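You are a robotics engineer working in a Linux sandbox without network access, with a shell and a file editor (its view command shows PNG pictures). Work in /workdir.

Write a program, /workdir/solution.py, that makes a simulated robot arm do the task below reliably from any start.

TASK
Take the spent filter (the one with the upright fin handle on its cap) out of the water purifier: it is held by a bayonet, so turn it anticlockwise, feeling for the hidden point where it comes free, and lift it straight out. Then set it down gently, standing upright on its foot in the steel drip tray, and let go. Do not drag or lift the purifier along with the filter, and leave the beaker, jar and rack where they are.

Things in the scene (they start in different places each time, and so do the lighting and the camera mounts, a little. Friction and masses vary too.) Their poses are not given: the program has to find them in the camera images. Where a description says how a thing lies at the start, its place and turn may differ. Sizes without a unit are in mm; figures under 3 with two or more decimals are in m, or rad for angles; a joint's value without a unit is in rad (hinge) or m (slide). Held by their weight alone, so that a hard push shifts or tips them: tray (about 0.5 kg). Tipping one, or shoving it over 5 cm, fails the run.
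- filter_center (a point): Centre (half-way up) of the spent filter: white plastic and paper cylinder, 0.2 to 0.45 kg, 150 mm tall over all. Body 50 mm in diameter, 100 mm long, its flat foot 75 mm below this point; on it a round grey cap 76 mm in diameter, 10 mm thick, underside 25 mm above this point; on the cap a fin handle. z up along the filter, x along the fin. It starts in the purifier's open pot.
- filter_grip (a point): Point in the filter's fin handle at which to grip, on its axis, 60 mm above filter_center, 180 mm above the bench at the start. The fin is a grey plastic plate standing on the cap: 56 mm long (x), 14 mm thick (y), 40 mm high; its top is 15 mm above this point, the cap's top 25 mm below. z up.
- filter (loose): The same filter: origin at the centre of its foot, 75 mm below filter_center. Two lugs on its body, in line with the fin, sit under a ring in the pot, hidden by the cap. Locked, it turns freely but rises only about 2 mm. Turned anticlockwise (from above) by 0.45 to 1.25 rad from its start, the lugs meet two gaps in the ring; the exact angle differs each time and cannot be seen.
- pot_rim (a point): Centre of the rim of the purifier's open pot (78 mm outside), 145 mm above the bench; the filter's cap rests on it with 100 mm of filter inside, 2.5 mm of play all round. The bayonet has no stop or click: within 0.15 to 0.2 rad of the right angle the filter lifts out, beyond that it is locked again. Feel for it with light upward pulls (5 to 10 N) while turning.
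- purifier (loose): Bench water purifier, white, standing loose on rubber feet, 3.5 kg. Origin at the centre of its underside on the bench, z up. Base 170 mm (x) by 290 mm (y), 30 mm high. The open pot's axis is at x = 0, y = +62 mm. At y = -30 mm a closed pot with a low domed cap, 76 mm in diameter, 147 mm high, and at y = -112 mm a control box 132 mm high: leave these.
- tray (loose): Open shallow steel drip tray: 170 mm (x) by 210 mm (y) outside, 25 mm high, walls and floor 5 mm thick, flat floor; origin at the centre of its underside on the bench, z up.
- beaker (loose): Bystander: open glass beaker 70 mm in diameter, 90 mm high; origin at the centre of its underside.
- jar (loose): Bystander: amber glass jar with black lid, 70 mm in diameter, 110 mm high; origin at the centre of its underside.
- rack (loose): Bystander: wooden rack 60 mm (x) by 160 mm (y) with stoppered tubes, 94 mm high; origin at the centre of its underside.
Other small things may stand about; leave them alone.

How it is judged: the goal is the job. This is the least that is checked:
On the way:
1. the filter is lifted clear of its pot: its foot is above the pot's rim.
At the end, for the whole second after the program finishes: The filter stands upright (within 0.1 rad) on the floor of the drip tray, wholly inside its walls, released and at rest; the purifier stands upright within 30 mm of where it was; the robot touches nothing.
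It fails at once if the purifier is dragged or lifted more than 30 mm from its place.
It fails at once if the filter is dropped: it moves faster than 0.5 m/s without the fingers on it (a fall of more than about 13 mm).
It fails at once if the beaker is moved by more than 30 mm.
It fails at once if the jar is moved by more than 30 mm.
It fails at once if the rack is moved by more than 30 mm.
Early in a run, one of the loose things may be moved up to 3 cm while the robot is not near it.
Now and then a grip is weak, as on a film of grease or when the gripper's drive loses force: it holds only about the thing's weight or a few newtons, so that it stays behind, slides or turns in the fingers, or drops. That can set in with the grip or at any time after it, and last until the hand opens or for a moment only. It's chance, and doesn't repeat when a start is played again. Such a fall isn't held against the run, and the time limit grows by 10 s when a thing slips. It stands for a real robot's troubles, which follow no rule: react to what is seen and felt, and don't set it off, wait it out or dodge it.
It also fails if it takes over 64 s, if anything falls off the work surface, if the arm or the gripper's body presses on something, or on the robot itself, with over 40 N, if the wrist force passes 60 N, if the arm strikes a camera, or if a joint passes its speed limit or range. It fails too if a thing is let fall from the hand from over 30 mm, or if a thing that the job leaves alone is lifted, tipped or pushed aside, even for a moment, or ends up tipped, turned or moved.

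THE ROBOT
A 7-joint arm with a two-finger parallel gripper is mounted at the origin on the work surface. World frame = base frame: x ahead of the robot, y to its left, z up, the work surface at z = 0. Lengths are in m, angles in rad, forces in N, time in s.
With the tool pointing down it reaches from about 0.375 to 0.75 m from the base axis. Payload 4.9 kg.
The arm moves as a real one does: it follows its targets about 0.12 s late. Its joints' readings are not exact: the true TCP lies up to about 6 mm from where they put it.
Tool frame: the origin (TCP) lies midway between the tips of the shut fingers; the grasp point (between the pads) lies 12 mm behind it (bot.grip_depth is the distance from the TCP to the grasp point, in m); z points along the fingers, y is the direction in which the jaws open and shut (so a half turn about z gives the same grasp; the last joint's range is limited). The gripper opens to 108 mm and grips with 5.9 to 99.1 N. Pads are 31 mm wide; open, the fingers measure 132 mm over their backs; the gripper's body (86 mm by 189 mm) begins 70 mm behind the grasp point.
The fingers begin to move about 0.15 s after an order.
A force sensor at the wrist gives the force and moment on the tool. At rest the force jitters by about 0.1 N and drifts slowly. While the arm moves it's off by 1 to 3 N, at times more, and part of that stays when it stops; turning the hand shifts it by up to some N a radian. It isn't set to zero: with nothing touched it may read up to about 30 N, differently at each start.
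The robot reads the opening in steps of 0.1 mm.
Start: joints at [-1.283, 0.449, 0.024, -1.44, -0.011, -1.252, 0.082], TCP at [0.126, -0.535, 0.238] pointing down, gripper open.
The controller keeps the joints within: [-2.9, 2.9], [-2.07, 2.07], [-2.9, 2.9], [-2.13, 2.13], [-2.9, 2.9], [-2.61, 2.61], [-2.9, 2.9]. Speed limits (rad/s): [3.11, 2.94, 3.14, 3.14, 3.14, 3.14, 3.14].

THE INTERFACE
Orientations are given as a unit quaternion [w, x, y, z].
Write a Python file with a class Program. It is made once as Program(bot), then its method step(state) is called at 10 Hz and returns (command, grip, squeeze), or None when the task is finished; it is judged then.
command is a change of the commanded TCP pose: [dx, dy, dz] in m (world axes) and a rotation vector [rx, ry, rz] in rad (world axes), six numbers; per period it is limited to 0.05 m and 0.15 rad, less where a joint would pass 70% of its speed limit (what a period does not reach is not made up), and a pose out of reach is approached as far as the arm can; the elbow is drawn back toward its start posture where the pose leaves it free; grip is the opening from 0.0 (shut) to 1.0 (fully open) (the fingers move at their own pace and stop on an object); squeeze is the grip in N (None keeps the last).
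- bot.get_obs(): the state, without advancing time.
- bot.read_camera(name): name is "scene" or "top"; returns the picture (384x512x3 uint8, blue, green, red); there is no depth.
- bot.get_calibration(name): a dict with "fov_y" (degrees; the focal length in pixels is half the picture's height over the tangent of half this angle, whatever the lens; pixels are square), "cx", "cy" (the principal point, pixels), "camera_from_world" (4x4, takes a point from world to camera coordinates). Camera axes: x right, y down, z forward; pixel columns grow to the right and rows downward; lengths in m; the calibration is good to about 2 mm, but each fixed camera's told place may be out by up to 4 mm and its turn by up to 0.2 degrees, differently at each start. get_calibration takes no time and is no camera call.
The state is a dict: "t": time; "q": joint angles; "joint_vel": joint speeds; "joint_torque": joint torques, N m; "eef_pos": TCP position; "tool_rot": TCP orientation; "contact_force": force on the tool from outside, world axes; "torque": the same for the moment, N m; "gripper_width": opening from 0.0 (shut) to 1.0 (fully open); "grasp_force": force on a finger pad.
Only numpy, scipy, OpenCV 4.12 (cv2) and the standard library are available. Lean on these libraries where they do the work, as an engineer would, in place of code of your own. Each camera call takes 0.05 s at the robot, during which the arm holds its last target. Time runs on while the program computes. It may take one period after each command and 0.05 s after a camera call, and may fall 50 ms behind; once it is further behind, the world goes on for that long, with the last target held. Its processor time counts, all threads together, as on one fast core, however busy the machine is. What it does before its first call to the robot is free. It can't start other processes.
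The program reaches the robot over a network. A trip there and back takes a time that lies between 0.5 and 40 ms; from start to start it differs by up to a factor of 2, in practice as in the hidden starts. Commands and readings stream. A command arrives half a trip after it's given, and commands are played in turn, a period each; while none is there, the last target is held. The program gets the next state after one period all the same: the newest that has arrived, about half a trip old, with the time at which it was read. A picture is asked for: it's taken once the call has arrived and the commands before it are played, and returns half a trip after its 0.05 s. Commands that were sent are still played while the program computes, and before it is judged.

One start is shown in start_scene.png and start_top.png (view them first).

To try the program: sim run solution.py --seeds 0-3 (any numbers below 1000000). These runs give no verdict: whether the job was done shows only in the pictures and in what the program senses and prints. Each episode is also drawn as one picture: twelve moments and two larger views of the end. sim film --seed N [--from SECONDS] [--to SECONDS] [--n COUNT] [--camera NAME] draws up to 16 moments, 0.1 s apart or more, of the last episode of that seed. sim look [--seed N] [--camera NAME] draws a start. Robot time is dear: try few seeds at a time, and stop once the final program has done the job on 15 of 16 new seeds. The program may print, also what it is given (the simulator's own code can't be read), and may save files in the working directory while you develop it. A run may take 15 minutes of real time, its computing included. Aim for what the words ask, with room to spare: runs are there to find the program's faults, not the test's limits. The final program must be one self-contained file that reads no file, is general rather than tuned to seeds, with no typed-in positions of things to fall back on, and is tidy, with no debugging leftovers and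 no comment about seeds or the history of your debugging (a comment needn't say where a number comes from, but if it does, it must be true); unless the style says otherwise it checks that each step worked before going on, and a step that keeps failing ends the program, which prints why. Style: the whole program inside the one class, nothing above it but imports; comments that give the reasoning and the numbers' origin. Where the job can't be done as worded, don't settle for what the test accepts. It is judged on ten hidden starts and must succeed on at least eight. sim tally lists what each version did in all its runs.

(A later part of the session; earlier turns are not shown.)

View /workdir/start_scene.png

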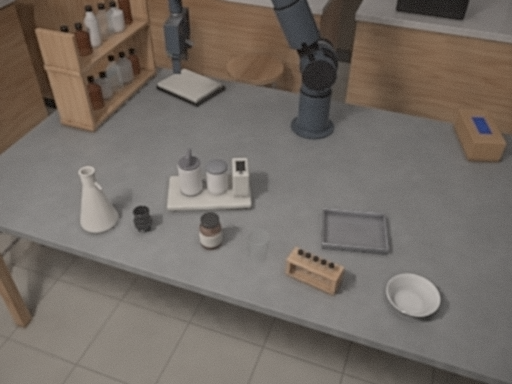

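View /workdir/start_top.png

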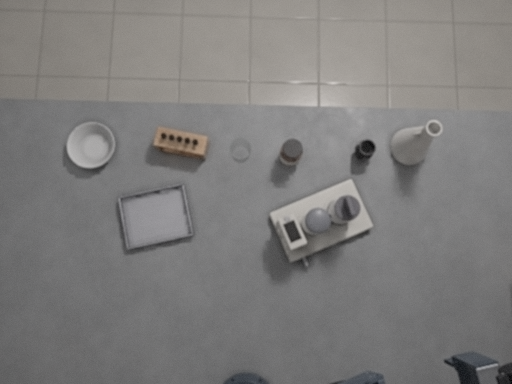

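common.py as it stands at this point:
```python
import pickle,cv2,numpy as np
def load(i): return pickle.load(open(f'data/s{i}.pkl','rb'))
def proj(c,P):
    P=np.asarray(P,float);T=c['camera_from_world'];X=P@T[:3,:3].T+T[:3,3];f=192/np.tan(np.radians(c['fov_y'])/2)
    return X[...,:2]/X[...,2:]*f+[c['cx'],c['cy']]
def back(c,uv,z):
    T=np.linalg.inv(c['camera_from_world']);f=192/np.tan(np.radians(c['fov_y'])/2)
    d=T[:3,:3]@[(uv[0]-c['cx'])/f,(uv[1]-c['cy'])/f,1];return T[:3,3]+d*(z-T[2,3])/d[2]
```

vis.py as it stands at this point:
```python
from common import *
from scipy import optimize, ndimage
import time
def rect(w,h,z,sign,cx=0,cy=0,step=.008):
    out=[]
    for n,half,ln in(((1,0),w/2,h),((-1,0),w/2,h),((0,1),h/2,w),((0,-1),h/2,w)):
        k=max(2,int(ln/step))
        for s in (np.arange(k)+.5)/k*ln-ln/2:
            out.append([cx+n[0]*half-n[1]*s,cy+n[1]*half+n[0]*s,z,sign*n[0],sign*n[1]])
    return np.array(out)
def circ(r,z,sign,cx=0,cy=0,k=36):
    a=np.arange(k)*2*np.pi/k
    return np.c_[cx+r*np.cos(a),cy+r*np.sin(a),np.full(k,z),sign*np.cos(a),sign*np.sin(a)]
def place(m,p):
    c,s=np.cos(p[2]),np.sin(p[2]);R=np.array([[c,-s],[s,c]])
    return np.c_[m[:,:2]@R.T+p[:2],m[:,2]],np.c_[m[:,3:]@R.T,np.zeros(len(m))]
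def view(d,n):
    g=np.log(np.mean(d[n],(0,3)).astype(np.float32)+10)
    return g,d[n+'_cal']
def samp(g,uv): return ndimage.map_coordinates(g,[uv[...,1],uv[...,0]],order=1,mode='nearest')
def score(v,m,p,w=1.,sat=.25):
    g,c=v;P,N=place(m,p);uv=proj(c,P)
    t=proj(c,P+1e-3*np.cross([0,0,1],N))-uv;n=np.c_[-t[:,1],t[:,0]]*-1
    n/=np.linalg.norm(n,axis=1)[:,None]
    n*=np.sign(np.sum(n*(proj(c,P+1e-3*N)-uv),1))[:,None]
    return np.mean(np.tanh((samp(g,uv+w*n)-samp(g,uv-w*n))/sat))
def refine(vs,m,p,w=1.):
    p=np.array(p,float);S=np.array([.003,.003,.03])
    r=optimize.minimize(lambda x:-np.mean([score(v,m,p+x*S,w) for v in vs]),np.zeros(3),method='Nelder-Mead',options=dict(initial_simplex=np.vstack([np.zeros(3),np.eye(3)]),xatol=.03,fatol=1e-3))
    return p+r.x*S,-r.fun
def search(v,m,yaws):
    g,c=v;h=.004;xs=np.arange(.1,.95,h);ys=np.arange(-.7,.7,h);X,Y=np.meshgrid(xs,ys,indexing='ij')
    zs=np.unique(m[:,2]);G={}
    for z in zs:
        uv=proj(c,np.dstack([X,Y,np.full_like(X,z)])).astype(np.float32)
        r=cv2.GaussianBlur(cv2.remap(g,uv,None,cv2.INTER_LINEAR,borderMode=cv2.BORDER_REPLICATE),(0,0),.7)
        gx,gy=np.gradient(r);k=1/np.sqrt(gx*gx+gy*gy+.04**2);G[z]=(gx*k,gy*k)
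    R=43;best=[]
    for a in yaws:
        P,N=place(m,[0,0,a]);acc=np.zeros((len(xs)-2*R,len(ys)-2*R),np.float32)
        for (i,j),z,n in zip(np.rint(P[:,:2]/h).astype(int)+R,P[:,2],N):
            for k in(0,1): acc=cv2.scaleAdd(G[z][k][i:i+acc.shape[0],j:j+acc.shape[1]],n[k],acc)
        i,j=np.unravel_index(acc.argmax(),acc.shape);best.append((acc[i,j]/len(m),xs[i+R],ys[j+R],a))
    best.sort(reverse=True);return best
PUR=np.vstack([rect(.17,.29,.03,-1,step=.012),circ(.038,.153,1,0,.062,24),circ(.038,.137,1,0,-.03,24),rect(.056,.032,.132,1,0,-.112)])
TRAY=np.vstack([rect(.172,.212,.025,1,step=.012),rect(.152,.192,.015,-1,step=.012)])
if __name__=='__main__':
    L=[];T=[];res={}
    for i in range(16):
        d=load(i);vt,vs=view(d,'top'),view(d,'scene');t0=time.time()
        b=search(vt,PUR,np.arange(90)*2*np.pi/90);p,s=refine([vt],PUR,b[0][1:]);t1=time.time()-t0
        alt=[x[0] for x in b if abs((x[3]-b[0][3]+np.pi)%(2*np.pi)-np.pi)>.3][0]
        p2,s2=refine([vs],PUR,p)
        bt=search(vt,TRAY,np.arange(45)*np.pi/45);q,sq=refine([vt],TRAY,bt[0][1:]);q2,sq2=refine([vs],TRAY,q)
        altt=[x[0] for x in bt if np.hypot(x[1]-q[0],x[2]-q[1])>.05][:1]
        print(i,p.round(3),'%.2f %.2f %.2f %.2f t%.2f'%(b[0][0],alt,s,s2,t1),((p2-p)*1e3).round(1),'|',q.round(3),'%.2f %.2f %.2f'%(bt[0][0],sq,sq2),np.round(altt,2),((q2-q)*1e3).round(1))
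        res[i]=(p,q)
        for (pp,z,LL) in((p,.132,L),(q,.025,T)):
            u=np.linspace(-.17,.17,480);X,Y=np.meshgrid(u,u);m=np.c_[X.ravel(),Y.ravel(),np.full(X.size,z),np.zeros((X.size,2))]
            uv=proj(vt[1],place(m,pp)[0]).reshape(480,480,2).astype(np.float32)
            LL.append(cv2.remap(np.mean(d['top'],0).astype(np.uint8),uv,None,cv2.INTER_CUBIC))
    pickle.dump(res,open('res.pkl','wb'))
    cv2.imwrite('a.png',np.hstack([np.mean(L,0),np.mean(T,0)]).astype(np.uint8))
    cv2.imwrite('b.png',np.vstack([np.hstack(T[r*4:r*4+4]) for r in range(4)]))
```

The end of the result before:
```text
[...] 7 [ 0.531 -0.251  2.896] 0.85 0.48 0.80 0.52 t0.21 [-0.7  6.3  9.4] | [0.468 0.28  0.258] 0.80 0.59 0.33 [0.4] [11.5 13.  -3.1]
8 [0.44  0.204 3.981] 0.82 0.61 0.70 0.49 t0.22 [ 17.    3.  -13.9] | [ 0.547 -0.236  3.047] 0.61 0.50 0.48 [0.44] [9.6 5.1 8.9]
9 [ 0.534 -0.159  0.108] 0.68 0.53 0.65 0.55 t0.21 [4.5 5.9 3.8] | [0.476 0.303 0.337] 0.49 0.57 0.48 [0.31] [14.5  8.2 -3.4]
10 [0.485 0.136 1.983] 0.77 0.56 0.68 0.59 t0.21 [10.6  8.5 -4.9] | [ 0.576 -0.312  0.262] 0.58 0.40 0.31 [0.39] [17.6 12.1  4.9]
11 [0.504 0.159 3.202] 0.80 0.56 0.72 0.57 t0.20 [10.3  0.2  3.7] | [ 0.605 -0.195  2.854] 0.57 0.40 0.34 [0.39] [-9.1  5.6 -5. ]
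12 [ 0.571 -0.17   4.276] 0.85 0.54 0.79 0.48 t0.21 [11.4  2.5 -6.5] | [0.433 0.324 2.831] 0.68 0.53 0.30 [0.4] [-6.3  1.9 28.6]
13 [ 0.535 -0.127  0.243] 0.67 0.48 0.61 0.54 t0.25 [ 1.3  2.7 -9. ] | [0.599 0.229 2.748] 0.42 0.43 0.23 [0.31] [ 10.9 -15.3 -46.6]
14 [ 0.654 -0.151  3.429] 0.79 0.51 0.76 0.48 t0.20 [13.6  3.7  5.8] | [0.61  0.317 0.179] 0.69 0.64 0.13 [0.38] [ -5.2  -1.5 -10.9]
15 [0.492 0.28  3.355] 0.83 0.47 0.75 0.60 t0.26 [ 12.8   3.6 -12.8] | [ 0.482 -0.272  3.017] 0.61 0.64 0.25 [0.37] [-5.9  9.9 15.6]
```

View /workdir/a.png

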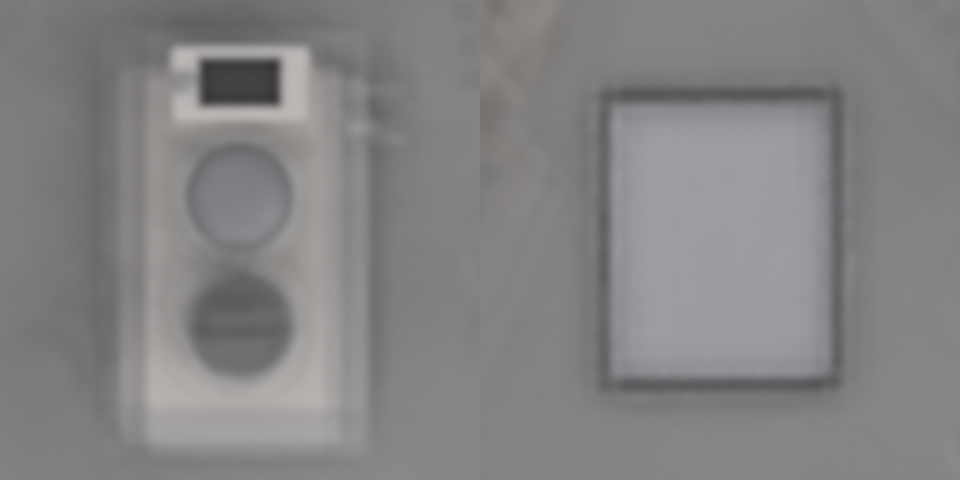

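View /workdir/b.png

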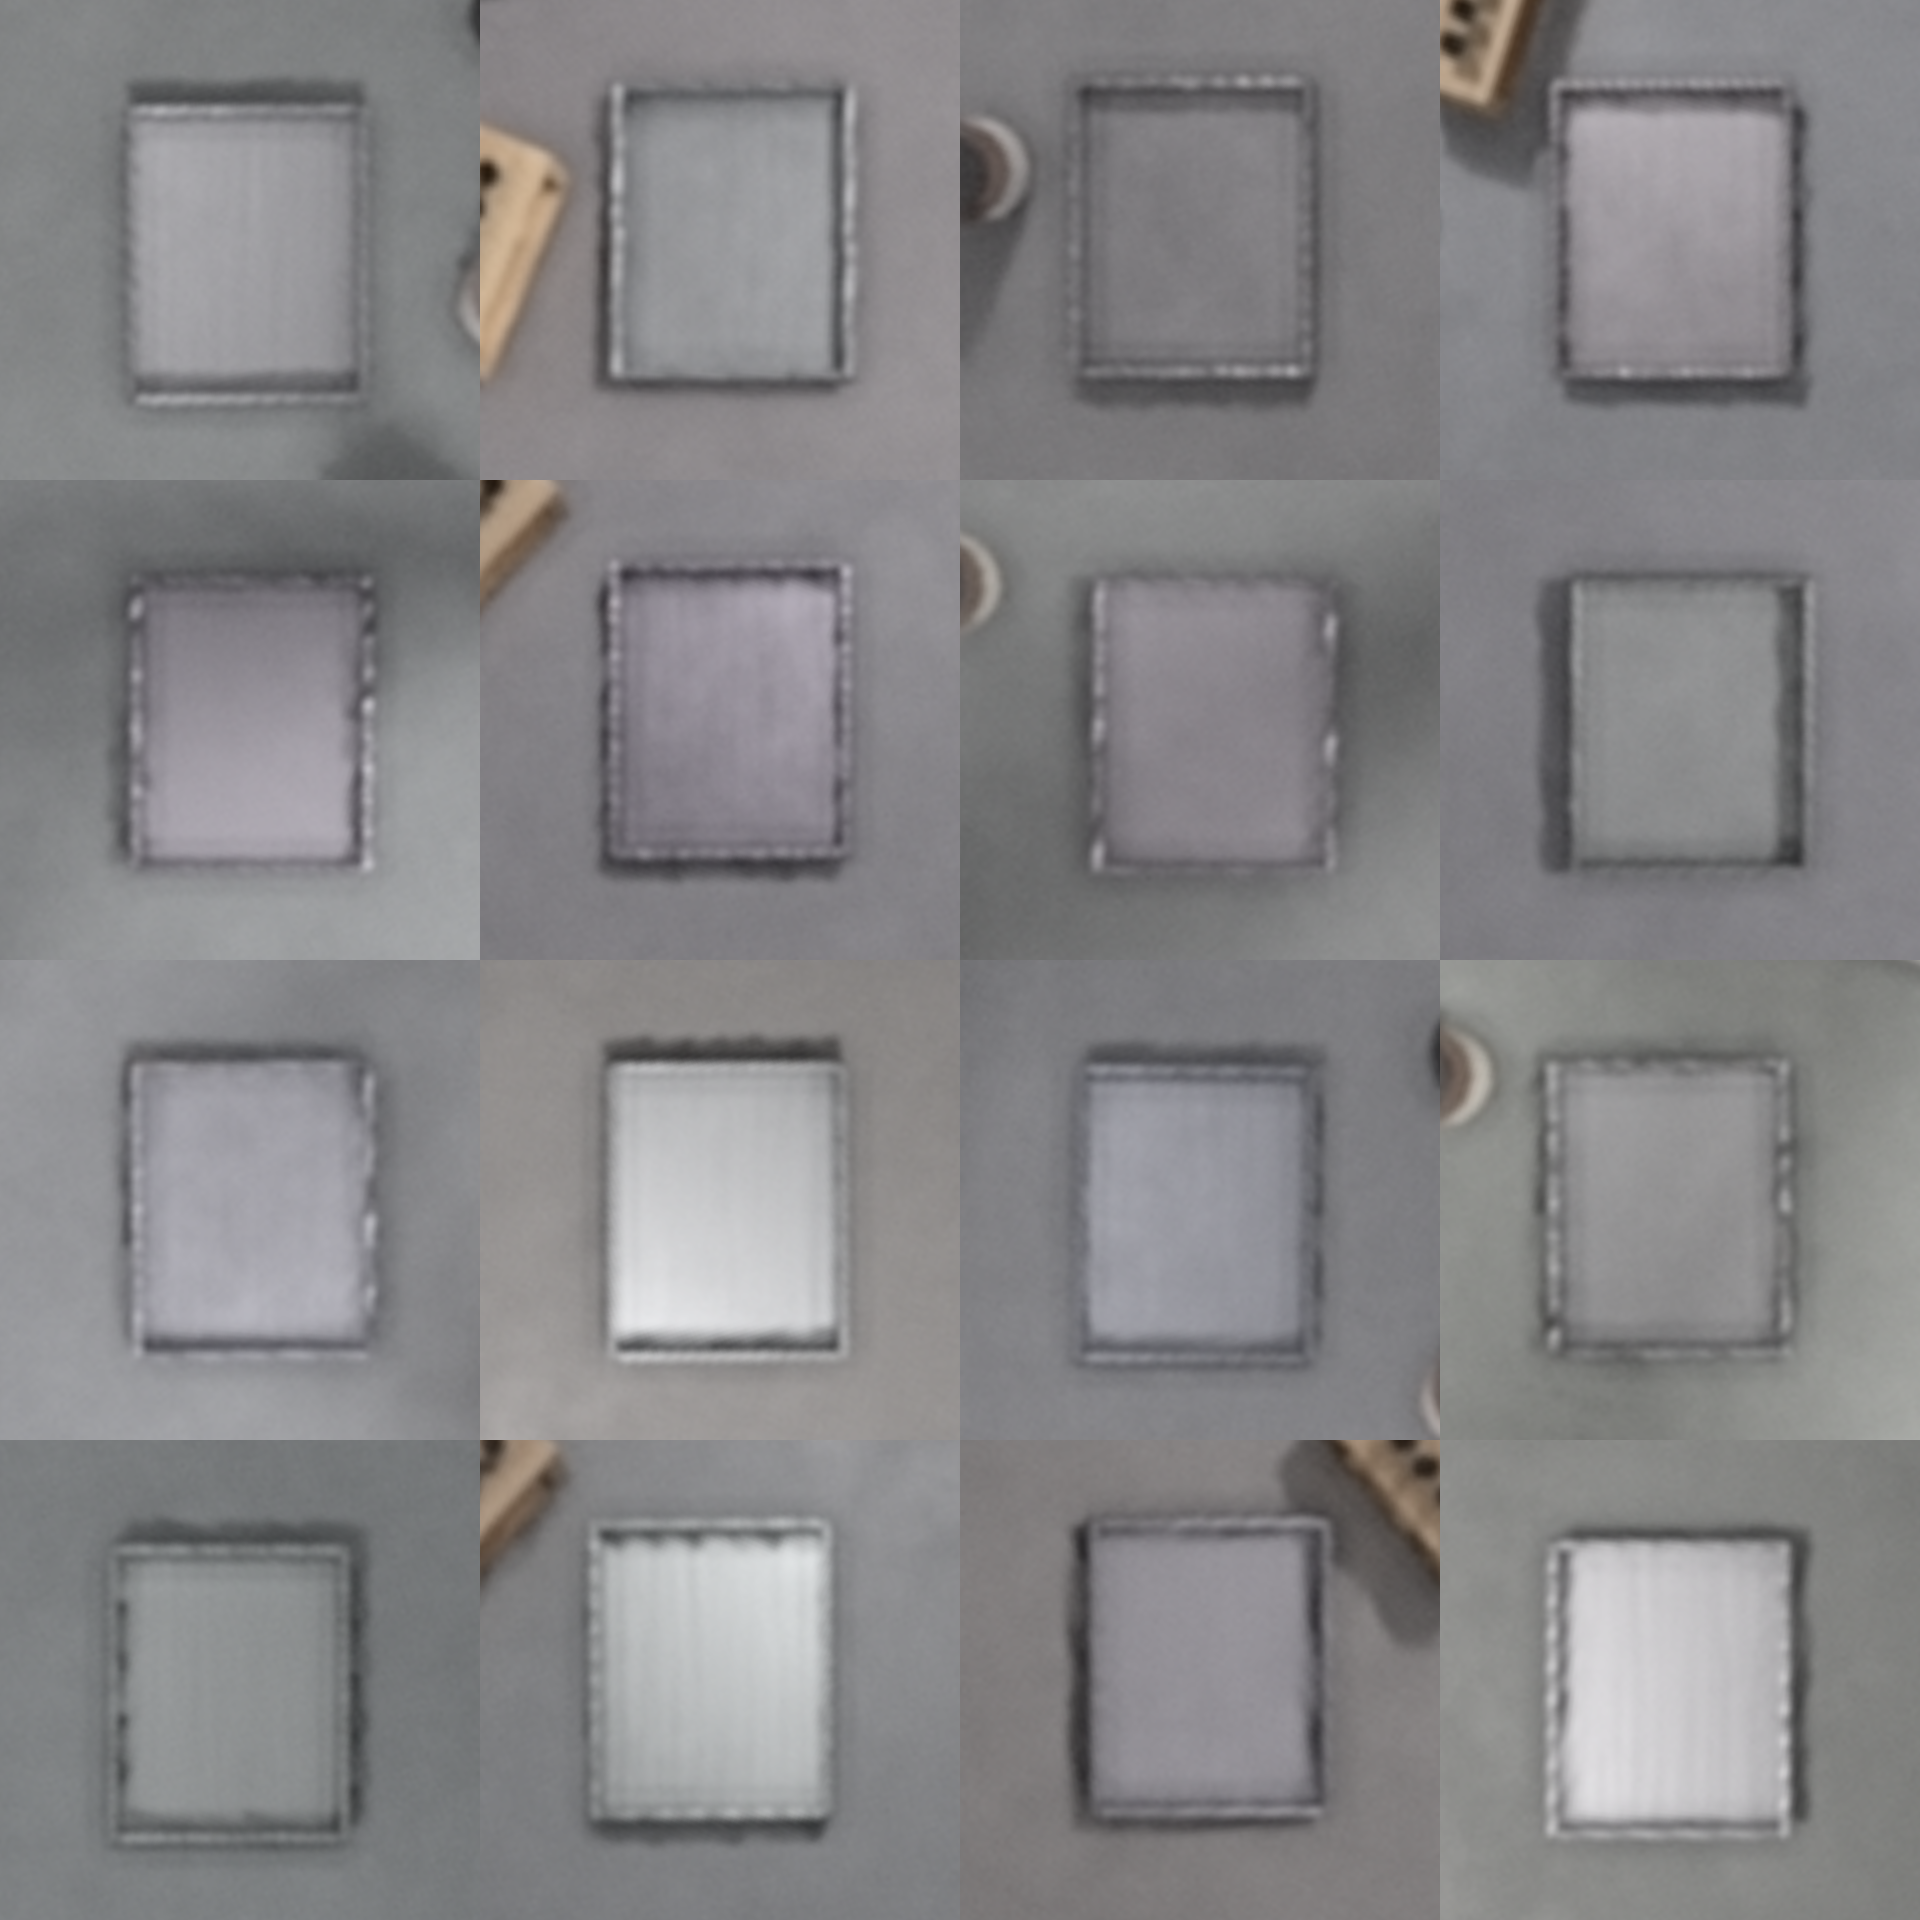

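```bash
cd /workdir; mkdir -p logs; python3 - <<'E'
src=open('common.py').read()+open('vis.py').read().replace('from common import *','').split("if __name__")[0]
src+='''
from scipy.spatial.transform import Rotation as Rot
class Program:
    def __init__(s,bot):
        s.bot=bot;s.g=s.run();s.log=[];s.grip=.45;s.sq=15;s.tag=''
    def step(s,st):
        s.st=st;s.log.append(dict(st,tag=s.tag,cmd=getattr(s,'pos',np.zeros(3)).copy(),yaw=getattr(s,'yaw',0)))
        r=next(s.g,None)
        if r is None: pickle.dump(s.log,open('logs/e%d.pkl'%s.id,'wb'))
        return r
    def cmd(s,d=(0,0,0),a=0):
        s.pos=s.pos+d;s.yaw+=a
        return np.r_[d,0,0,a],s.grip,s.sq
    def wait(s,n):
        for _ in range(n): yield s.cmd()
    def move(s,p,yaw,v=.25):
        d=np.array(p)-s.pos;a=yaw-s.yaw;n=int(max(np.linalg.norm(d)/v,abs(a)/.7,.3)*10)+1
        u=np.diff(.5-.5*np.cos(np.linspace(0,np.pi,n+1)))
        for k in u: yield s.cmd(d*k,a*k)
    def run(s):
        d={'top':[s.bot.read_camera('top') for _ in range(2)],'top_cal':s.bot.get_calibration('top')}
        vt=view(d,'top');p,_=refine([vt],PUR,search(vt,PUR,np.arange(90)*2*np.pi/90)[0][1:]);s.id=int(p[0]*1000);print(p,s.id)
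        c=p[:2]+.062*np.array([-np.sin(p[2]),np.cos(p[2])])
        s.pos=s.st['eef_pos'].copy();R=Rot.from_quat(s.st['tool_rot'],scalar_first=True).as_matrix();s.yaw=np.arctan2(R[1,0],R[0,0])
        mid=np.arctan2(c[1],c[0])-.7;yaw=mid+(p[2]-mid+np.pi/2)%np.pi-np.pi/2
        s.tag='go';yield from s.move([*s.pos[:2],.27],s.yaw);yield from s.move([*c,.27],yaw);yield from s.wait(5)
        s.tag='down';yield from s.move([*c,.167],yaw,.1);yield from s.wait(8)
        f0=s.st['contact_force'].copy();F=lambda:s.st['contact_force']-f0
        s.tag='close';s.grip=0
        for i in range(15): yield s.cmd(np.r_[np.clip(F()[:2]*5e-5,-.001,.001),0])
        s.sq=50;s.tag='firm'
        for i in range(8): yield s.cmd(np.r_[np.clip(F()[:2]*5e-5,-.001,.001),0])
        s.tag='pull'
        for i in range(30):
            if F()[2]<-8:break
            yield s.cmd((0,0,.0003))
        s.tag='hold';yield from s.wait(5)
        s.tag='turn';z0=s.pos[2]
        for i in range(60):
            yield s.cmd(np.r_[np.clip(F()[:2]*5e-5,-.001,.001),np.clip((F()[2]+8)*5e-5,-.001,.001)],.025)
            if s.pos[2]>z0+.004:break
        s.tag='lift'
        for i in range(45):
            yield s.cmd(np.r_[np.clip(F()[:2]*5e-5,-.001,.001),.003 if F()[2]>-12 else -.0005])
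        s.tag='end';yield from s.wait(8)
'''
open('exp.py','w').write(src)
E
cat > show.py <<'E'
import pickle,sys,numpy as np
from scipy.spatial.transform import Rotation as Rot
L=pickle.load(open(sys.argv[1],'rb'));np.set_printoptions(suppress=True,linewidth=200,formatter={'float':lambda x:'%7.2f'%x})
k=[i for i,l in enumerate(L) if l['tag']=='close'][0]-1;r=L[k]
for l in L[k-22:]:
    R=Rot.from_quat(l['tool_rot'],scalar_first=True).as_matrix()
    print('%5.1f %-5s'%(l['t'],l['tag']),(l['cmd']-r['cmd'])*1e3,(l['eef_pos']-r['cmd'])*1e3,'%.3f %.3f'%(l['yaw']-r['yaw'],np.arctan2(R[1,0],R[0,0])-r['yaw']),l['contact_force']-r['contact_force'],l['torque']-r['torque'],'%.1f %.1f %.2f'%(l['gripper_width']*108,l['grasp_force'],l['q'][6]))
E
sim run exp.py --seeds 0-1; for f in logs/e*; do python3 show.py $f > $f.txt; done; cat logs/e52*.txt | head -170
```

```text
seed 0: ran (22.6 s, 0.17 s of it while the program computed)
  peaks (forces smoothed over 0.04 s; joint_speed as a share of its limit): {'wrist_N': 31.54, 'joint_speed': 0.22}
  printed:
    [0.5261554  0.11216377 0.86465547] 526
seed 1: ran (21.31 s, 0.18 s of it while the program computed)
  peaks (forces smoothed over 0.04 s; joint_speed as a share of its limit): {'wrist_N': 23.57, 'joint_speed': 0.46}
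  printed:
    [ 0.53030014 -0.31115223  1.00041593] 530
seed 0 drawn, picture: /workdir/pics/film_20_0.png
seed 1 drawn, picture: /workdir/pics/film_20_1.png
2 run
  4.1 go    [   0.00    0.00  103.00] [  -0.01   -1.06  103.66] 0.000 -0.001 [  -0.10    0.27    0.10] [  -0.01    0.01   -0.01] 48.6 0.0 -0.35
  4.2 go    [   0.00    0.00  103.00] [   0.05   -0.95  103.80] 0.000 -0.001 [  -0.11    0.03    0.10] [  -0.01    0.01    0.00] 48.6 0.0 -0.35
  4.3 go    [   0.00    0.00  103.00] [   0.07   -0.72  103.78] 0.000 -0.001 [  -0.09    0.17   -0.05] [  -0.01    0.00    0.01] 48.6 0.0 -0.36
  4.4 go    [   0.00    0.00  103.00] [   0.04   -0.57  103.64] 0.000 -0.000 [  -0.13    0.11   -0.15] [  -0.01    0.01    0.00] 48.6 0.0 -0.36
  4.5 down  [   0.00    0.00  100.91] [  -0.11   -0.52  103.36] 0.000 -0.000 [  -0.05    0.26    0.02] [  -0.01    0.02    0.01] 48.6 0.0 -0.37
  4.6 down  [   0.00    0.00   94.82] [   0.20   -0.30  101.69] 0.000 -0.000 [   0.24    0.04    0.32] [  -0.01   -0.01    0.01] 48.6 0.0 -0.37
  4.7 down  [   0.00    0.00   85.23] [   0.68   -0.05   96.63] 0.000 -0.000 [  -0.29   -0.61    1.01] [  -0.01   -0.01    0.01] 48.6 0.0 -0.37
  4.8 down  [   0.00    0.00   72.89] [   0.36   -0.14   87.45] 0.000 -0.000 [  -0.28   -0.16    0.22] [  -0.02    0.02   -0.01] 48.6 0.0 -0.37
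  4.9 down  [   0.00    0.00   58.83] [   0.18   -0.18   75.52] 0.000 -0.000 [   0.26   -0.17    0.83] [  -0.01    0.01    0.00] 48.6 0.0 -0.37
  5.0 down  [   0.00    0.00   44.17] [   0.01   -0.06   61.90] 0.000 -0.000 [   1.05    0.01    0.50] [  -0.02   -0.00    0.01] 48.6 0.0 -0.37
  5.1 down  [   0.00    0.00   30.11] [  -0.24    0.19   47.45] 0.000 -0.001 [  -0.55    0.23   -0.88] [  -0.01    0.01   -0.00] 48.6 0.0 -0.37
  5.2 down  [   0.00    0.00   17.77] [  -0.39    0.16   33.32] 0.000 -0.001 [  -0.39   -1.32   -0.37] [  -0.02    0.00    0.00] 48.6 0.0 -0.37
  5.3 down  [   0.00    0.00    8.18] [  -0.54    0.07   20.64] 0.000 -0.001 [   0.47   -0.47   -0.54] [  -0.01   -0.01   -0.00] 48.6 0.0 -0.38
  5.4 down  [   0.00    0.00    2.09] [  -0.50   -0.09   10.59] 0.000 -0.000 [  -0.29    0.63   -0.80] [  -0.01    0.00   -0.01] 48.6 0.0 -0.38
  5.5 down  [   0.00    0.00    0.00] [  -0.22   -0.45    4.05] 0.000 0.000 [   0.01   -0.39   -0.00] [  -0.03   -0.02   -0.00] 48.6 0.0 -0.38
  5.6 down  [   0.00    0.00    0.00] [  -0.06   -0.41    1.20] 0.000 0.000 [  -0.23    0.34    0.09] [  -0.01   -0.01    0.00] 48.6 0.0 -0.38
  5.7 down  [   0.00    0.00    0.00] [  -0.49   -0.57    0.42] 0.000 0.000 [  -0.10   -0.05    0.15] [  -0.02    0.01   -0.00] 48.6 0.0 -0.39
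  5.8 down  [   0.00    0.00    0.00] [  -0.25   -0.41    0.61] 0.000 0.000 [   0.13   -0.20    0.38] [  -0.01   -0.00   -0.00] 48.6 0.0 -0.39
  5.9 down  [   0.00    0.00    0.00] [  -0.04   -0.30    0.68] 0.000 0.000 [  -0.04    0.05    0.21] [  -0.02    0.00    0.00] 48.6 0.0 -0.39
  6.0 down  [   0.00    0.00    0.00] [  -0.02   -0.33    0.61] 0.000 0.000 [   0.15    0.31    0.01] [  -0.01    0.00    0.02] 48.6 0.0 -0.40
  6.1 down  [   0.00    0.00    0.00] [   0.00   -0.25    0.51] 0.000 0.000 [   0.14    0.14    0.02] [  -0.00    0.01   -0.00] 48.6 0.0 -0.40
  6.2 down  [   0.00    0.00    0.00] [   0.04   -0.21    0.48] 0.000 0.000 [   0.03    0.12   -0.10] [  -0.02    0.01   -0.01] 48.6 0.0 -0.40
  6.3 down  [   0.00    0.00    0.00] [   0.10   -0.20    0.48] 0.000 0.000 [   0.00    0.00    0.00] [   0.00    0.00    0.00] 48.6 0.0 -0.41
  6.4 close [   0.00    0.00    0.00] [   0.11   -0.22    0.47] 0.000 -0.000 [   0.10    0.06    0.06] [  -0.02   -0.01    0.00] 48.6 0.0 -0.41
  6.5 close [   0.00    0.00    0.00] [   0.13   -0.19    0.47] 0.000 -0.000 [   0.09    0.17   -0.05] [  -0.01   -0.01   -0.00] 46.4 0.0 -0.41
  6.6 close [   0.01    0.01    0.00] [   0.20   -0.15    0.48] 0.000 -0.000 [   0.07    0.21   -0.07] [  -0.03    0.01   -0.00] 35.2 0.0 -0.42
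  6.7 close [   0.01    0.02    0.00] [   0.09    0.11    0.45] 0.000 0.000 [  -0.35    1.37    0.60] [   0.18    0.16    0.02] 22.2 0.5 -0.42
  6.8 close [  -0.00    0.09    0.00] [  -1.22    2.11    0.57] 0.000 0.001 [  -3.69    4.04   -0.21] [   0.86    0.81    0.02] 14.0 15.0 -0.42
  6.9 close [  -0.19    0.29    0.00] [  -1.23    2.02    0.54] 0.000 0.001 [  -5.59    7.13    4.87] [   1.66    1.23    0.01] 14.0 15.0 -0.42
  7.0 close [  -0.47    0.65    0.00] [  -1.26    1.98    0.54] 0.000 0.001 [  -4.21    6.65    3.33] [   1.52    0.93    0.03] 14.0 15.0 -0.42
  7.1 close [  -0.68    0.98    0.00] [  -1.28    2.07    0.52] 0.000 0.001 [  -3.41    5.63    2.24] [   1.27    0.67    0.05] 14.0 15.0 -0.43
  7.2 close [  -0.85    1.26    0.00] [  -1.31    2.07    0.51] 0.000 0.001 [  -2.40    4.66    1.68] [   1.06    0.49    0.05] 14.0 15.0 -0.43
  7.3 close [  -0.97    1.50    0.00] [  -1.33    2.11    0.51] 0.000 0.001 [  -2.35    4.55    1.29] [   1.02    0.44    0.05] 14.0 15.0 -0.43
  7.4 close [  -1.09    1.72    0.00] [  -1.33    2.08    0.49] 0.000 0.001 [  -2.32    4.54    1.58] [   1.05    0.45    0.06] 14.0 15.0 -0.43
  7.5 close [  -1.20    1.95    0.00] [  -1.34    2.08    0.48] 0.000 0.000 [  -2.30    4.55    1.58] [   1.06    0.47    0.06] 14.0 15.0 -0.43
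  7.6 close [  -1.32    2.18    0.00] [  -1.36    2.10    0.48] 0.000 0.000 [  -2.20    4.51    1.48] [   1.08    0.44    0.06] 14.0 15.0 -0.43
  7.7 close [  -1.43    2.40    0.00] [  -1.35    2.11    0.49] 0.000 0.000 [  -1.85    4.33    1.38] [   1.01    0.40    0.06] 14.0 15.0 -0.44
  7.8 close [  -1.52    2.62    0.00] [  -1.38    2.12    0.49] 0.000 -0.000 [  -1.56    3.75    1.13] [   0.93    0.34    0.04] 14.0 15.0 -0.44
  7.9 firm  [  -1.60    2.81    0.00] [  -1.40    2.12    0.49] 0.000 -0.000 [  -1.18    2.80    1.16] [   0.74    0.28    0.03] 13.9 50.0 -0.44
  8.0 firm  [  -1.66    2.95    0.00] [  -1.40    2.13    0.51] 0.000 -0.000 [  -1.04    1.72    1.06] [   0.55    0.23    0.00] 13.9 50.0 -0.44
  8.1 firm  [  -1.71    3.03    0.00] [  -1.43    2.15    0.49] 0.000 -0.000 [  -0.74    0.99    1.18] [   0.33    0.20   -0.01] 13.9 50.0 -0.44
  8.2 firm  [  -1.75    3.08    0.00] [  -1.41    2.20    0.52] 0.000 -0.001 [  -0.45    0.08    1.31] [   0.13    0.15    0.00] 13.9 50.0 -0.44
  8.3 firm  [  -1.77    3.09    0.00] [  -1.45    2.25    0.50] 0.000 -0.000 [  -0.32   -0.74    1.23] [  -0.08    0.11   -0.02] 13.9 50.0 -0.44
  8.4 firm  [  -1.79    3.05    0.00] [  -1.46    2.30    0.51] 0.000 -0.000 [  -0.18   -1.48    1.46] [  -0.21    0.08   -0.02] 13.9 50.0 -0.45
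  8.5 firm  [  -1.79    2.98    0.00] [  -1.49    2.38    0.51] 0.000 -0.000 [   0.32   -1.58    1.14] [  -0.26   -0.01    0.01] 13.9 50.0 -0.45
  8.6 firm  [  -1.78    2.90    0.00] [  -1.50    2.49    0.49] 0.000 -0.000 [   0.56   -1.57    0.91] [  -0.28   -0.07   -0.00] 13.9 50.0 -0.45
  8.7 pull  [  -1.78    2.90    0.30] [  -1.55    2.57    0.52] 0.000 -0.000 [   0.71   -1.20   -0.08] [  -0.20   -0.14    0.00] 13.9 50.0 -0.45
  8.8 pull  [  -1.78    2.90    0.60] [  -1.80    2.84    0.52] 0.000 -0.000 [   0.75   -0.19   -2.74] [  -0.03   -0.11   -0.02] 13.9 50.0 -0.45
  8.9 pull  [  -1.78    2.90    0.90] [  -2.15    2.93    0.63] 0.000 0.000 [  -0.09    0.03   -4.08] [   0.00    0.00   -0.01] 13.9 50.0 -0.45
  9.0 pull  [  -1.78    2.90    1.20] [  -2.09    2.84    0.96] 0.000 0.000 [  -0.01   -0.17   -3.79] [  -0.01   -0.02   -0.01] 13.9 50.0 -0.45
  9.1 pull  [  -1.78    2.90    1.50] [  -1.92    2.75    1.44] 0.000 0.000 [  -0.27   -0.19   -3.92] [  -0.02   -0.02    0.00] 13.9 50.0 -0.46
  9.2 pull  [  -1.78    2.90    1.80] [  -1.85    2.71    1.82] 0.000 0.000 [  -0.03   -0.27   -4.00] [  -0.00   -0.00    0.01] 13.9 50.0 -0.46
  9.3 pull  [  -1.78    2.90    2.10] [  -1.81    2.71    2.16] 0.000 0.000 [   0.13   -0.08   -4.10] [  -0.01   -0.01    0.00] 13.9 50.0 -0.46
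  9.4 pull  [  -1.78    2.90    2.40] [  -1.78    2.66    2.50] 0.000 -0.000 [  -0.12    0.09   -3.96] [  -0.00   -0.02    0.00] 13.9 50.0 -0.46
  9.5 pull  [  -1.78    2.90    2.70] [  -1.84    2.66    2.58] 0.000 -0.000 [   0.75   -0.09   -8.42] [   0.01   -0.25    0.01] 13.9 50.0 -0.46
  9.6 hold  [  -1.78    2.90    2.70] [  -1.86    2.67    2.65] 0.000 -0.000 [   1.57   -0.08  -11.67] [  -0.00   -0.43   -0.01] 13.9 50.0 -0.46
  9.7 hold  [  -1.78    2.90    2.70] [  -1.87    2.67    2.69] 0.000 -0.000 [   1.93    0.04  -13.43] [   0.02   -0.52    0.01] 13.9 50.0 -0.46
  9.8 hold  [  -1.78    2.90    2.70] [  -1.86    2.68    2.71] 0.000 -0.000 [   2.08    0.01  -15.16] [   0.03   -0.62    0.02] 13.9 50.0 -0.46
  9.9 hold  [  -1.78    2.90    2.70] [  -1.87    2.67    2.74] 0.000 -0.000 [   2.31   -0.18  -16.88] [   0.02   -0.68   -0.01] 13.9 50.0 -0.46
 10.0 hold  [  -1.78    2.90    2.70] [  -1.88    2.68    2.76] 0.000 -0.000 [   2.62   -0.03  -18.36] [   0.02   -0.76   -0.00] 13.9 50.0 -0.46
 10.1 turn  [  -1.65    2.90    2.18] [  -1.92    2.67    2.76] 0.025 0.004 [   2.26    0.38  -17.80] [   0.14   -0.61   -0.12] 13.9 50.0 -0.47
 10.2 turn  [  -1.53    2.91    1.69] [  -2.05    2.74    2.71] 0.050 0.021 [   0.31   -0.47  -15.22] [  -0.23   -0.14   -0.09] 13.9 50.0 -0.49
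 10.3 turn  [  -1.52    2.89    1.33] [  -1.87    2.94    2.57] 0.075 0.045 [  -0.47   -0.39   -7.59] [   0.02    0.10   -0.03] 13.9 50.0 -0.51
 10.4 turn  [  -1.54    2.87    1.35] [  -1.44    3.04    2.33] 0.100 0.070 [  -1.17    0.43   -4.08] [   0.05    0.31   -0.03] 13.9 50.0 -0.53
 10.5 turn  [  -1.60    2.89    1.55] [  -1.66    2.86    2.01] 0.125 0.095 [  -1.24    0.06   -4.03] [   0.07    0.36   -0.02] 13.9 50.0 -0.55
 10.6 turn  [  -1.66    2.90    1.75] [  -1.81    2.79    2.03] 0.150 0.120 [  -1.57    0.61   -3.93] [   0.16    0.44   -0.01] 13.9 50.0 -0.58
 10.7 turn  [  -1.74    2.93    1.95] [  -1.87    2.82    2.20] 0.175 0.145 [  -1.60    0.53   -3.75] [   0.20    0.56   -0.03] 13.9 50.0 -0.60
 10.8 turn  [  -1.82    2.95    2.16] [  -1.93    2.86    2.35] 0.200 0.170 [  -3.37    0.37   -4.05] [   0.27    0.69   -0.02] 13.9 50.0 -0.63
 10.9 turn  [  -1.99    2.97    2.36] [  -2.02    2.95    2.50] 0.225 0.195 [  -3.28    0.93   -4.34] [   0.34    0.92   -0.06] 13.9 50.0 -0.65
 11.0 turn  [  -2.15    3.02    2.54] [  -2.27    2.93    2.57] 0.250 0.220 [  -3.73    1.23   -6.31] [   0.36    0.99   -0.08] 13.9 50.0 -0.67
 11.1 turn  [  -2.34    3.08    2.63] [  -2.50    2.91    2.68] 0.275 0.245 [  -3.89    0.95   -7.38] [   0.39    1.07   -0.11] 13.9 50.0 -0.70
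 11.2 turn  [  -2.54    3.13    2.66] [  -2.76    2.93    2.74] 0.300 0.270 [  -4.75    1.83   -8.10] [   0.39    1.18   -0.12] 13.9 50.0 -0.72
 11.3 turn  [  -2.77    3.22    2.65] [  -2.97    2.95    2.84] 0.325 0.295 [  -4.98    1.49   -8.41] [   0.41    1.27   -0.13] 13.9 50.0 -0.74
 11.4 turn  [  -3.02    3.29    2.63] [  -3.19    2.98    2.89] 0.350 0.320 [  -4.39    1.86   -8.52] [   0.47    1.20   -0.13] 13.9 50.0 -0.77
 11.5 turn  [  -3.24    3.39    2.61] [  -3.42    3.05    2.95] 0.375 0.345 [  -4.41    2.28   -9.32] [   0.50    1.21   -0.13] 13.9 50.0 -0.79
 11.6 turn  [  -3.46    3.50    2.54] [  -3.57    3.15    3.01] 0.400 0.370 [  -4.59    2.30   -7.78] [   0.51    1.25   -0.13] 13.9 50.0 -0.82
 11.7 turn  [  -3.69    3.61    2.55] [  -3.73    3.24    3.03] 0.425 0.395 [  -4.62    1.41   -6.60] [   0.49    1.25   -0.11] 13.9 50.0 -0.84
 11.8 turn  [  -3.92    3.69    2.62] [  -3.89    3.32    3.12] 0.450 0.420 [  -4.51    1.60   -6.16] [   0.51    1.23   -0.09] 13.9 50.0 -0.86
 11.9 turn  [  -4.15    3.77    2.71] [  -4.00    3.39    3.27] 0.475 0.445 [  -4.20    1.19   -4.89] [   0.54    1.23   -0.06] 13.9 50.0 -0.89
 12.0 turn  [  -4.36    3.82    2.87] [  -4.13    3.47    3.49] 0.500 0.470 [  -4.26    1.56   -4.62] [   0.49    1.21   -0.07] 13.9 50.0 -0.91
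 12.1 turn  [  -4.57    3.90    3.04] [  -4.27    3.53    3.61] 0.525 0.495 [  -3.86    1.58   -4.44] [   0.46    1.16   -0.06] 13.9 50.0 -0.94
 12.2 turn  [  -4.76    3.98    3.22] [  -4.38    3.62    3.70] 0.550 0.520 [  -3.84    1.10   -4.50] [   0.44    1.07   -0.05] 13.9 50.0 -0.96
 12.3 turn  [  -4.96    4.04    3.39] [  -4.47    3.68    3.83] 0.575 0.545 [  -3.52    1.44   -4.53] [   0.41    0.95   -0.05] 13.9 50.0 -0.98
 12.4 turn  [  -5.13    4.11    3.57] [  -4.55    3.76    3.96] 0.600 0.570 [  -3.27    1.33   -4.58] [   0.37    0.81   -0.04] 13.9 50.0 -1.01
 12.5 turn  [  -5.29    4.18    3.74] [  -4.72    3.79    4.11] 0.625 0.595 [  -3.08    1.21   -4.24] [   0.25    0.86   -0.06] 13.9 50.0 -1.03
 12.6 turn  [  -5.45    4.24    3.92] [  -4.93    3.86    4.19] 0.650 0.620 [  -3.35    0.92   -4.34] [   0.24    0.93   -0.07] 13.9 50.0 -1.06
 12.7 turn  [  -5.62    4.28    4.11] [  -5.13    3.92    4.37] 0.675 0.645 [  -3.25    0.25   -4.51] [   0.21    0.87   -0.07] 13.9 50.0 -1.08
 12.8 turn  [  -5.78    4.29    4.28] [  -5.35    4.01    4.56] 0.700 0.670 [  -3.05    0.77   -4.52] [   0.23    0.83   -0.05] 13.9 50.0 -1.11
 12.9 turn  [  -5.93    4.33    4.46] [  -5.56    4.06    4.75] 0.725 0.695 [  -3.07    0.14   -4.43] [   0.20    0.83   -0.05] 13.9 50.0 -1.13
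 13.0 turn  [  -6.08    4.34    4.63] [  -5.87    3.99    4.88] 0.750 0.720 [  -3.08   -0.50   -4.85] [   0.13    0.91   -0.10] 13.9 50.0 -1.15
 13.1 turn  [  -6.24    4.32    4.79] [  -6.36    3.89    4.93] 0.775 0.744 [  -3.90    0.07   -5.39] [   0.12    1.20   -0.15] 13.9 50.0 -1.18
 13.2 turn  [  -6.43    4.32    4.92] [  -6.97    3.82    4.97] 0.800 0.769 [  -5.61   -0.06   -5.07] [   0.07    1.60   -0.20] 13.9 50.0 -1.20
 13.3 turn  [  -6.71    4.32    5.07] [  -7.63    3.72    4.99] 0.825 0.794 [  -6.74   -0.74   -5.77] [   0.00    1.91   -0.25] 13.9 50.0 -1.23
 13.4 turn  [  -7.05    4.28    5.18] [  -8.02    3.60    5.02] 0.850 0.818 [  -5.88   -0.63   -6.68] [   0.02    1.73   -0.64] 13.9 50.1 -1.25
 13.5 turn  [  -7.35    4.25    5.25] [  -8.28    3.48    5.11] 0.875 0.841 [  -5.20   -0.11   -8.57] [   0.10    1.34   -1.12] 14.0 50.2 -1.27
 13.6 turn  [  -7.61    4.24    5.22] [  -9.26    3.05    5.05] 0.900 0.868 [  -8.44   -0.50   -7.81] [   0.00    2.22   -0.22] 13.9 50.1 -1.30
 13.7 turn  [  -8.03    4.22    5.23] [  -9.93    2.85    4.96] 0.925 0.893 [  -8.90   -1.71   -5.70] [  -0.51    2.45   -0.73] 13.9 50.1 -1.32
 13.8 turn  [  -8.47    4.13    5.34] [ -11.07    3.71    4.42] 0.950 0.919 [  -9.72    2.45  -13.34] [   0.61    2.52   -0.34] 13.9 50.1 -1.35
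 13.9 turn  [  -8.96    4.25    5.08] [ -10.64    3.66    4.28] 0.975 0.947 [  -2.22   -2.47  -21.22] [  -0.51    0.64    0.17] 13.9 50.0 -1.38
 14.0 turn  [  -9.07    4.13    4.41] [  -9.56    3.41    4.11] 1.000 0.970 [   0.17   -2.97  -24.47] [  -0.35    0.06   -0.18] 13.9 50.0 -1.40
 14.1 turn  [  -9.06    3.98    3.59] [  -9.47    3.37    4.01] 1.025 0.995 [  -1.45   -0.63  -22.94] [   0.30    0.52   -0.18] 13.9 50.0 -1.42
 14.2 turn  [  -9.13    3.95    2.84] [  -9.53    3.43    3.70] 1.050 1.020 [  -1.96   -0.72  -22.73] [   0.34    0.76   -0.18] 13.9 50.0 -1.45
 14.3 turn  [  -9.23    3.92    2.11] [  -9.62    3.57    3.28] 1.075 1.045 [  -2.43   -0.39  -21.97] [   0.29    0.93   -0.18] 13.9 50.0 -1.47
 14.4 turn  [  -9.35    3.90    1.41] [  -9.64    3.69    2.87] 1.100 1.070 [  -2.86   -0.79  -21.23] [   0.28    1.03   -0.18] 13.9 50.0 -1.50
 14.5 turn  [  -9.50    3.86    0.75] [  -9.31    3.81    2.66] 1.125 1.095 [  -2.83   -0.65  -14.29] [   0.16    0.98   -0.10] 13.9 50.0 -1.52
 14.6 turn  [  -9.64    3.82    0.43] [  -8.53    3.93    2.56] 1.150 1.120 [  -1.49   -0.43  -10.69] [   0.19    0.67   -0.08] 13.9 50.0 -1.55
 14.7 turn  [  -9.71    3.80    0.30] [  -8.52    3.98    2.31] 1.175 1.145 [  -2.10    0.16   -5.49] [   0.24    0.71   -0.04] 13.9 50.0 -1.57
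 14.8 turn  [  -9.82    3.81    0.42] [  -8.68    3.99    2.09] 1.200 1.170 [  -1.84    0.14   -3.51] [   0.21    0.60   -0.02] 13.9 50.0 -1.60
 14.9 turn  [  -9.91    3.82    0.65] [  -8.89    3.90    1.85] 1.225 1.195 [  -1.29   -0.06   -3.95] [   0.23    0.43   -0.02] 13.9 50.0 -1.62
 15.0 turn  [  -9.97    3.81    0.85] [  -9.10    3.86    1.68] 1.250 1.220 [  -1.21    0.36   -3.91] [   0.25    0.40   -0.02] 13.9 50.0 -1.65
 15.1 turn  [ -10.03    3.83    1.06] [  -9.27    3.90    1.57] 1.275 1.245 [  -1.51    0.85   -3.68] [   0.28    0.43   -0.03] 13.9 50.0 -1.67
 15.2 turn  [ -10.11    3.87    1.27] [  -9.57    3.80    1.51] 1.300 1.270 [  -0.65    0.60   -3.61] [   0.27    0.42   -0.02] 13.9 50.0 -1.70
 15.3 turn  [ -10.14    3.90    1.49] [  -9.86    3.71    1.48] 1.325 1.295 [  -0.95    0.64   -4.16] [   0.27    0.40   -0.01] 13.9 50.0 -1.72
 15.4 turn  [ -10.19    3.94    1.68] [ -10.05    3.67    1.48] 1.350 1.320 [  -0.74   -0.11   -3.90] [   0.27    0.39    0.00] 13.9 50.0 -1.75
 15.5 turn  [ -10.23    3.93    1.89] [ -10.21    3.69    1.57] 1.375 1.345 [  -1.20    0.33   -3.90] [   0.28    0.40    0.01] 13.9 50.0 -1.77
 15.6 turn  [ -10.29    3.95    2.09] [ -10.31    3.70    1.91] 1.400 1.370 [  -0.71    0.08   -4.15] [   0.31    0.41   -0.01] 13.9 50.0 -1.80
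 15.7 turn  [ -10.32    3.95    2.29] [ -10.42    3.71    2.24] 1.425 1.395 [  -0.64    0.04   -5.76] [   0.24    0.48   -0.02] 13.9 50.0 -1.82
 15.8 turn  [ -10.35    3.95    2.40] [ -10.70    3.44    2.37] 1.450 1.420 [  -0.85   -0.39   -7.96] [   0.10    0.61   -0.03] 13.9 50.0 -1.84
 15.9 turn  [ -10.40    3.93    2.40] [ -10.77    3.33    2.43] 1.475 1.445 [  -1.17   -0.95   -9.36] [   0.03    0.68   -0.05] 13.9 50.0 -1.87
 16.0 turn  [ -10.46    3.89    2.33] [ -10.83    3.32    2.45] 1.500 1.470 [  -1.57   -1.26  -10.05] [  -0.04    0.69   -0.06] 13.9 50.0 -1.89
 16.1 lift  [ -10.53    3.82    5.33] [ -11.02    3.17    2.54] 1.500 1.491 [   0.84   -2.58  -14.45] [  -0.35    0.32   -0.06] 13.9 50.0 -1.92
 16.2 lift  [ -10.49    3.70    4.83] [ -10.92    2.91    3.39] 1.500 1.498 [   4.88   -2.71  -28.93] [  -0.11   -0.52   -0.13] 13.9 50.0 -1.92
 16.3 lift  [ -10.25    3.56    4.33] [ -10.54    2.55    4.21] 1.500 1.499 [   5.17   -3.64  -30.16] [  -0.20   -0.52   -0.07] 13.9 50.0 -1.93
 16.4 lift  [  -9.99    3.38    3.83] [ -10.43    2.38    4.47] 1.500 1.500 [   4.55   -3.23  -29.78] [  -0.09   -0.43   -0.04] 13.9 50.0 -1.93
 16.5 lift  [  -9.76    3.22    3.33] [ -10.55    2.54    4.15] 1.500 1.500 [   3.34   -2.19  -28.42] [   0.07   -0.11   -0.06] 13.9 50.0 -1.93
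 16.6 lift  [  -9.60    3.11    2.83] [ -10.64    2.73    3.73] 1.500 1.500 [   0.37   -1.49  -25.83] [   0.19    0.54   -0.09] 13.9 50.0 -1.94
 16.7 lift  [  -9.58    3.03    2.33] [ -10.75    2.93    3.33] 1.500 1.500 [  -1.85   -0.03  -23.34] [   0.39    0.96   -0.11] 13.9 50.0 -1.94
 16.8 lift  [  -9.67    3.03    1.83] [ -10.87    3.05    2.92] 1.500 1.500 [  -4.16    0.69  -20.75] [   0.58    1.54   -0.09] 13.9 50.0 -1.94
 16.9 lift  [  -9.88    3.07    1.33] [ -10.57    3.13    2.66] 1.500 1.501 [  -5.10    0.66  -14.60] [   0.56    1.85   -0.03] 13.9 50.0 -1.94
 17.0 lift  [ -10.13    3.10    0.83] [ -10.45    3.19    2.60] 1.500 1.501 [  -5.53    0.86  -10.87] [   0.60    1.89   -0.09] 13.9 50.0 -1.94
 17.1 lift  [ -10.41    3.14    3.83] [ -10.46    3.24    2.65] 1.500 1.501 [  -4.54   -0.01  -14.01] [   0.45    1.71   -0.05] 13.9 50.0 -1.94
 17.2 lift  [ -10.64    3.14    3.33] [ -10.33    3.06    3.12] 1.500 1.501 [  -0.85   -1.03  -24.11] [   0.30    0.88    0.02] 13.9 50.0 -1.94
 17.3 lift  [ -10.68    3.09    2.83] [ -10.25    2.90    3.43] 1.500 1.500 [   0.98   -1.10  -25.97] [   0.36    0.43    0.03] 13.9 50.0 -1.95
 17.4 lift  [ -10.63    3.03    2.33] [ -10.26    2.85    3.49] 1.500 1.500 [   1.82   -0.90  -26.11] [   0.44    0.28    0.06] 13.9 50.0 -1.95
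 17.5 lift  [ -10.54    2.99    1.83] [ -10.44    3.01    3.12] 1.500 1.500 [   0.37    0.28  -24.29] [   0.64    0.51    0.09] 13.9 50.0 -1.95
 17.6 lift  [ -10.52    3.00    1.33] [ -10.57    3.17    2.72] 1.500 1.500 [  -1.76    1.30  -17.28] [   0.75    0.93    0.05] 13.9 50.0 -1.95
 17.7 lift  [ -10.61    3.07    0.83] [ -10.55    3.19    2.60] 1.500 1.500 [  -3.78    1.73  -11.75] [   0.85    1.34    0.00] 13.9 50.0 -1.95
 17.8 lift  [ -10.80    3.16    3.83] [ -10.54    3.22    2.57] 1.500 1.500 [  -4.18    1.02  -12.59] [   0.66    1.49   -0.04] 13.9 50.0 -1.95
 17.9 lift  [ -11.01    3.21    3.33] [ -10.49    3.10    3.02] 1.500 1.500 [   0.31    0.73  -24.12] [   0.63    0.55    0.05] 13.9 50.0 -1.95
 18.0 lift  [ -10.99    3.24    2.83] [ -10.41    2.92    3.29] 1.500 1.500 [   2.01    0.13  -25.99] [   0.59    0.15    0.08] 13.9 50.0 -1.95
 18.1 lift  [ -10.89    3.25    2.33] [ -10.46    2.89    3.33] 1.500 1.500 [   3.24    0.15  -26.33] [   0.66   -0.17    0.10] 13.9 50.0 -1.95
 18.2 lift  [ -10.73    3.26    1.83] [ -10.62    3.06    2.98] 1.500 1.500 [   1.99    0.72  -24.79] [   0.76    0.03    0.10] 13.9 50.0 -1.96
 18.3 lift  [ -10.63    3.29    1.33] [ -10.64    3.15    2.74] 1.500 1.500 [  -0.01    0.97  -17.45] [   0.68    0.53    0.06] 13.9 50.0 -1.96
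 18.4 lift  [ -10.63    3.34    0.83] [ -10.61    3.22    2.60] 1.500 1.500 [  -1.65    1.34  -11.61] [   0.75    0.84    0.04] 13.9 50.0 -1.96
 18.5 lift  [ -10.71    3.41    3.83] [ -10.57    3.27    2.54] 1.500 1.500 [  -2.61    0.68  -11.62] [   0.55    1.13   -0.02] 13.9 50.0 -1.96
 18.6 lift  [ -10.84    3.44    6.83] [ -10.54    3.07    3.11] 1.500 1.500 [   3.35   -0.88  -26.99] [   0.29   -0.29    0.07] 13.9 50.0 -1.96
 18.7 lift  [ -10.68    3.40    6.33] [ -10.29    2.32    4.80] 1.500 1.499 [   4.81   -2.80  -30.31] [   0.03   -0.43    0.06] 13.9 50.0 -1.96
 18.8 lift  [ -10.44    3.26    5.83] [ -10.27    2.04    5.51] 1.500 1.499 [   5.01   -3.20  -31.16] [  -0.06   -0.42    0.05] 13.9 50.0 -1.96
 18.9 lift  [ -10.18    3.10    5.33] [ -10.20    1.91    5.65] 1.500 1.499 [   5.13   -2.91  -30.69] [   0.02   -0.44    0.06] 13.9 50.0 -1.96
 19.0 lift  [  -9.93    2.95    4.83] [ -10.30    1.98    5.45] 1.500 1.499 [   3.85   -2.39  -29.77] [   0.19   -0.16    0.05] 13.9 50.0 -1.96
 19.1 lift  [  -9.74    2.83    4.33] [ -10.42    2.21    5.06] 1.500 1.499 [   2.23   -2.01  -28.45] [   0.27    0.22    0.02] 13.9 50.0 -1.96
 19.2 lift  [  -9.62    2.73    3.83] [ -10.57    2.42    4.67] 1.500 1.500 [  -0.18   -0.85  -26.15] [   0.41    0.74    0.04] 13.9 50.0 -1.97
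 19.3 lift  [  -9.63    2.69    3.33] [ -10.69    2.58    4.30] 1.500 1.500 [  -2.58   -0.20  -23.96] [   0.55    1.31    0.03] 13.9 50.0 -1.97
 19.4 lift  [  -9.76    2.68    2.83] [ -10.74    2.77    3.98] 1.500 1.500 [  -5.01    0.60  -21.77] [   0.65    1.88    0.00] 13.9 50.0 -1.97
 19.5 lift  [ -10.01    2.71    2.33] [ -10.79    2.91    3.70] 1.500 1.500 [  -6.34    0.60  -20.14] [   0.66    2.26   -0.01] 13.9 50.0 -1.97
 19.6 lift  [ -10.33    2.74    1.83] [ -10.98    3.05    3.37] 1.500 1.500 [  -7.08    1.45  -18.97] [   0.72    2.37   -0.01] 13.9 50.0 -1.97
 19.7 lift  [ -10.68    2.81    1.33] [ -11.23    3.21    2.97] 1.500 1.500 [  -7.33    1.64  -17.77] [   0.77    2.38   -0.01] 13.9 50.0 -1.97
 19.8 lift  [ -11.05    2.89    0.83] [ -11.29    3.34    2.70] 1.500 1.500 [  -7.40    1.57  -13.08] [   0.70    2.35   -0.05] 13.9 50.0 -1.97
 19.9 lift  [ -11.42    2.97    0.33] [ -11.22    3.46    2.61] 1.500 1.500 [  -7.67    1.49   -8.67] [   0.68    2.36   -0.09] 13.9 50.0 -1.97
 20.0 lift  [ -11.80    3.05    3.33] [ -11.31    3.45    2.53] 1.500 1.500 [  -6.07    1.32   -8.43] [   0.62    1.99   -0.07] 13.9 50.0 -1.97
 20.1 lift  [ -12.11    3.11    6.33] [ -11.35    3.33    3.06] 1.500 1.500 [   1.89   -1.55  -26.73] [   0.11    0.22    0.01] 13.9 50.0 -1.97
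 20.2 lift  [ -12.01    3.04    5.83] [ -10.81    2.61    4.93] 1.500 1.499 [   5.42   -3.31  -30.52] [  -0.06   -0.45    0.06] 13.9 50.0 -1.97
 20.3 lift  [ -11.74    2.87    5.33] [ -10.82    2.24    5.72] 1.500 1.499 [   4.73   -2.90  -30.57] [   0.03   -0.31    0.07] 13.9 50.0 -1.97
 20.4 lift  [ -11.50    2.72    4.83] [ -10.82    2.22    5.78] 1.500 1.500 [   5.05   -3.12  -31.02] [  -0.02   -0.39    0.07] 13.9 50.0 -1.97
 20.5 lift  [ -11.25    2.57    4.33] [ -10.88    2.21    5.66] 1.500 1.500 [   4.25   -2.23  -29.98] [   0.21   -0.26    0.07] 13.9 50.0 -1.97
 20.6 end   [ -11.25    2.57    4.33] [ -11.12    2.46    5.21] 1.500 1.500 [   3.65   -1.14  -28.91] [   0.44    0.01    0.07] 13.9 50.0 -1.97
 20.7 end   [ -11.25    2.57    4.33] [ -11.25    2.61    4.96] 1.500 1.500 [   3.03   -0.74  -28.24] [   0.52    0.13    0.07] 13.9 50.0 -1.97
 20.8 end   [ -11.25    2.57    4.33] [ -11.25    2.62    4.93] 1.500 1.500 [   2.55   -0.58  -27.81] [   0.58    0.21    0.09] 13.9 50.0 -1.97
 20.9 end   [ -11.25    2.57    4.33] [ -11.25    2.64    4.93] 1.500 1.500 [   2.20   -0.36  -27.38] [   0.64    0.27    0.07] 13.9 50.0 -1.97
 21.0 end   [ -11.25    2.57    4.33] [ -11.28    2.62    4.88] 1.500 1.500 [   1.84    0.07  -27.00] [   0.71    0.35    0.08] 13.9 50.0 -1.97
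```

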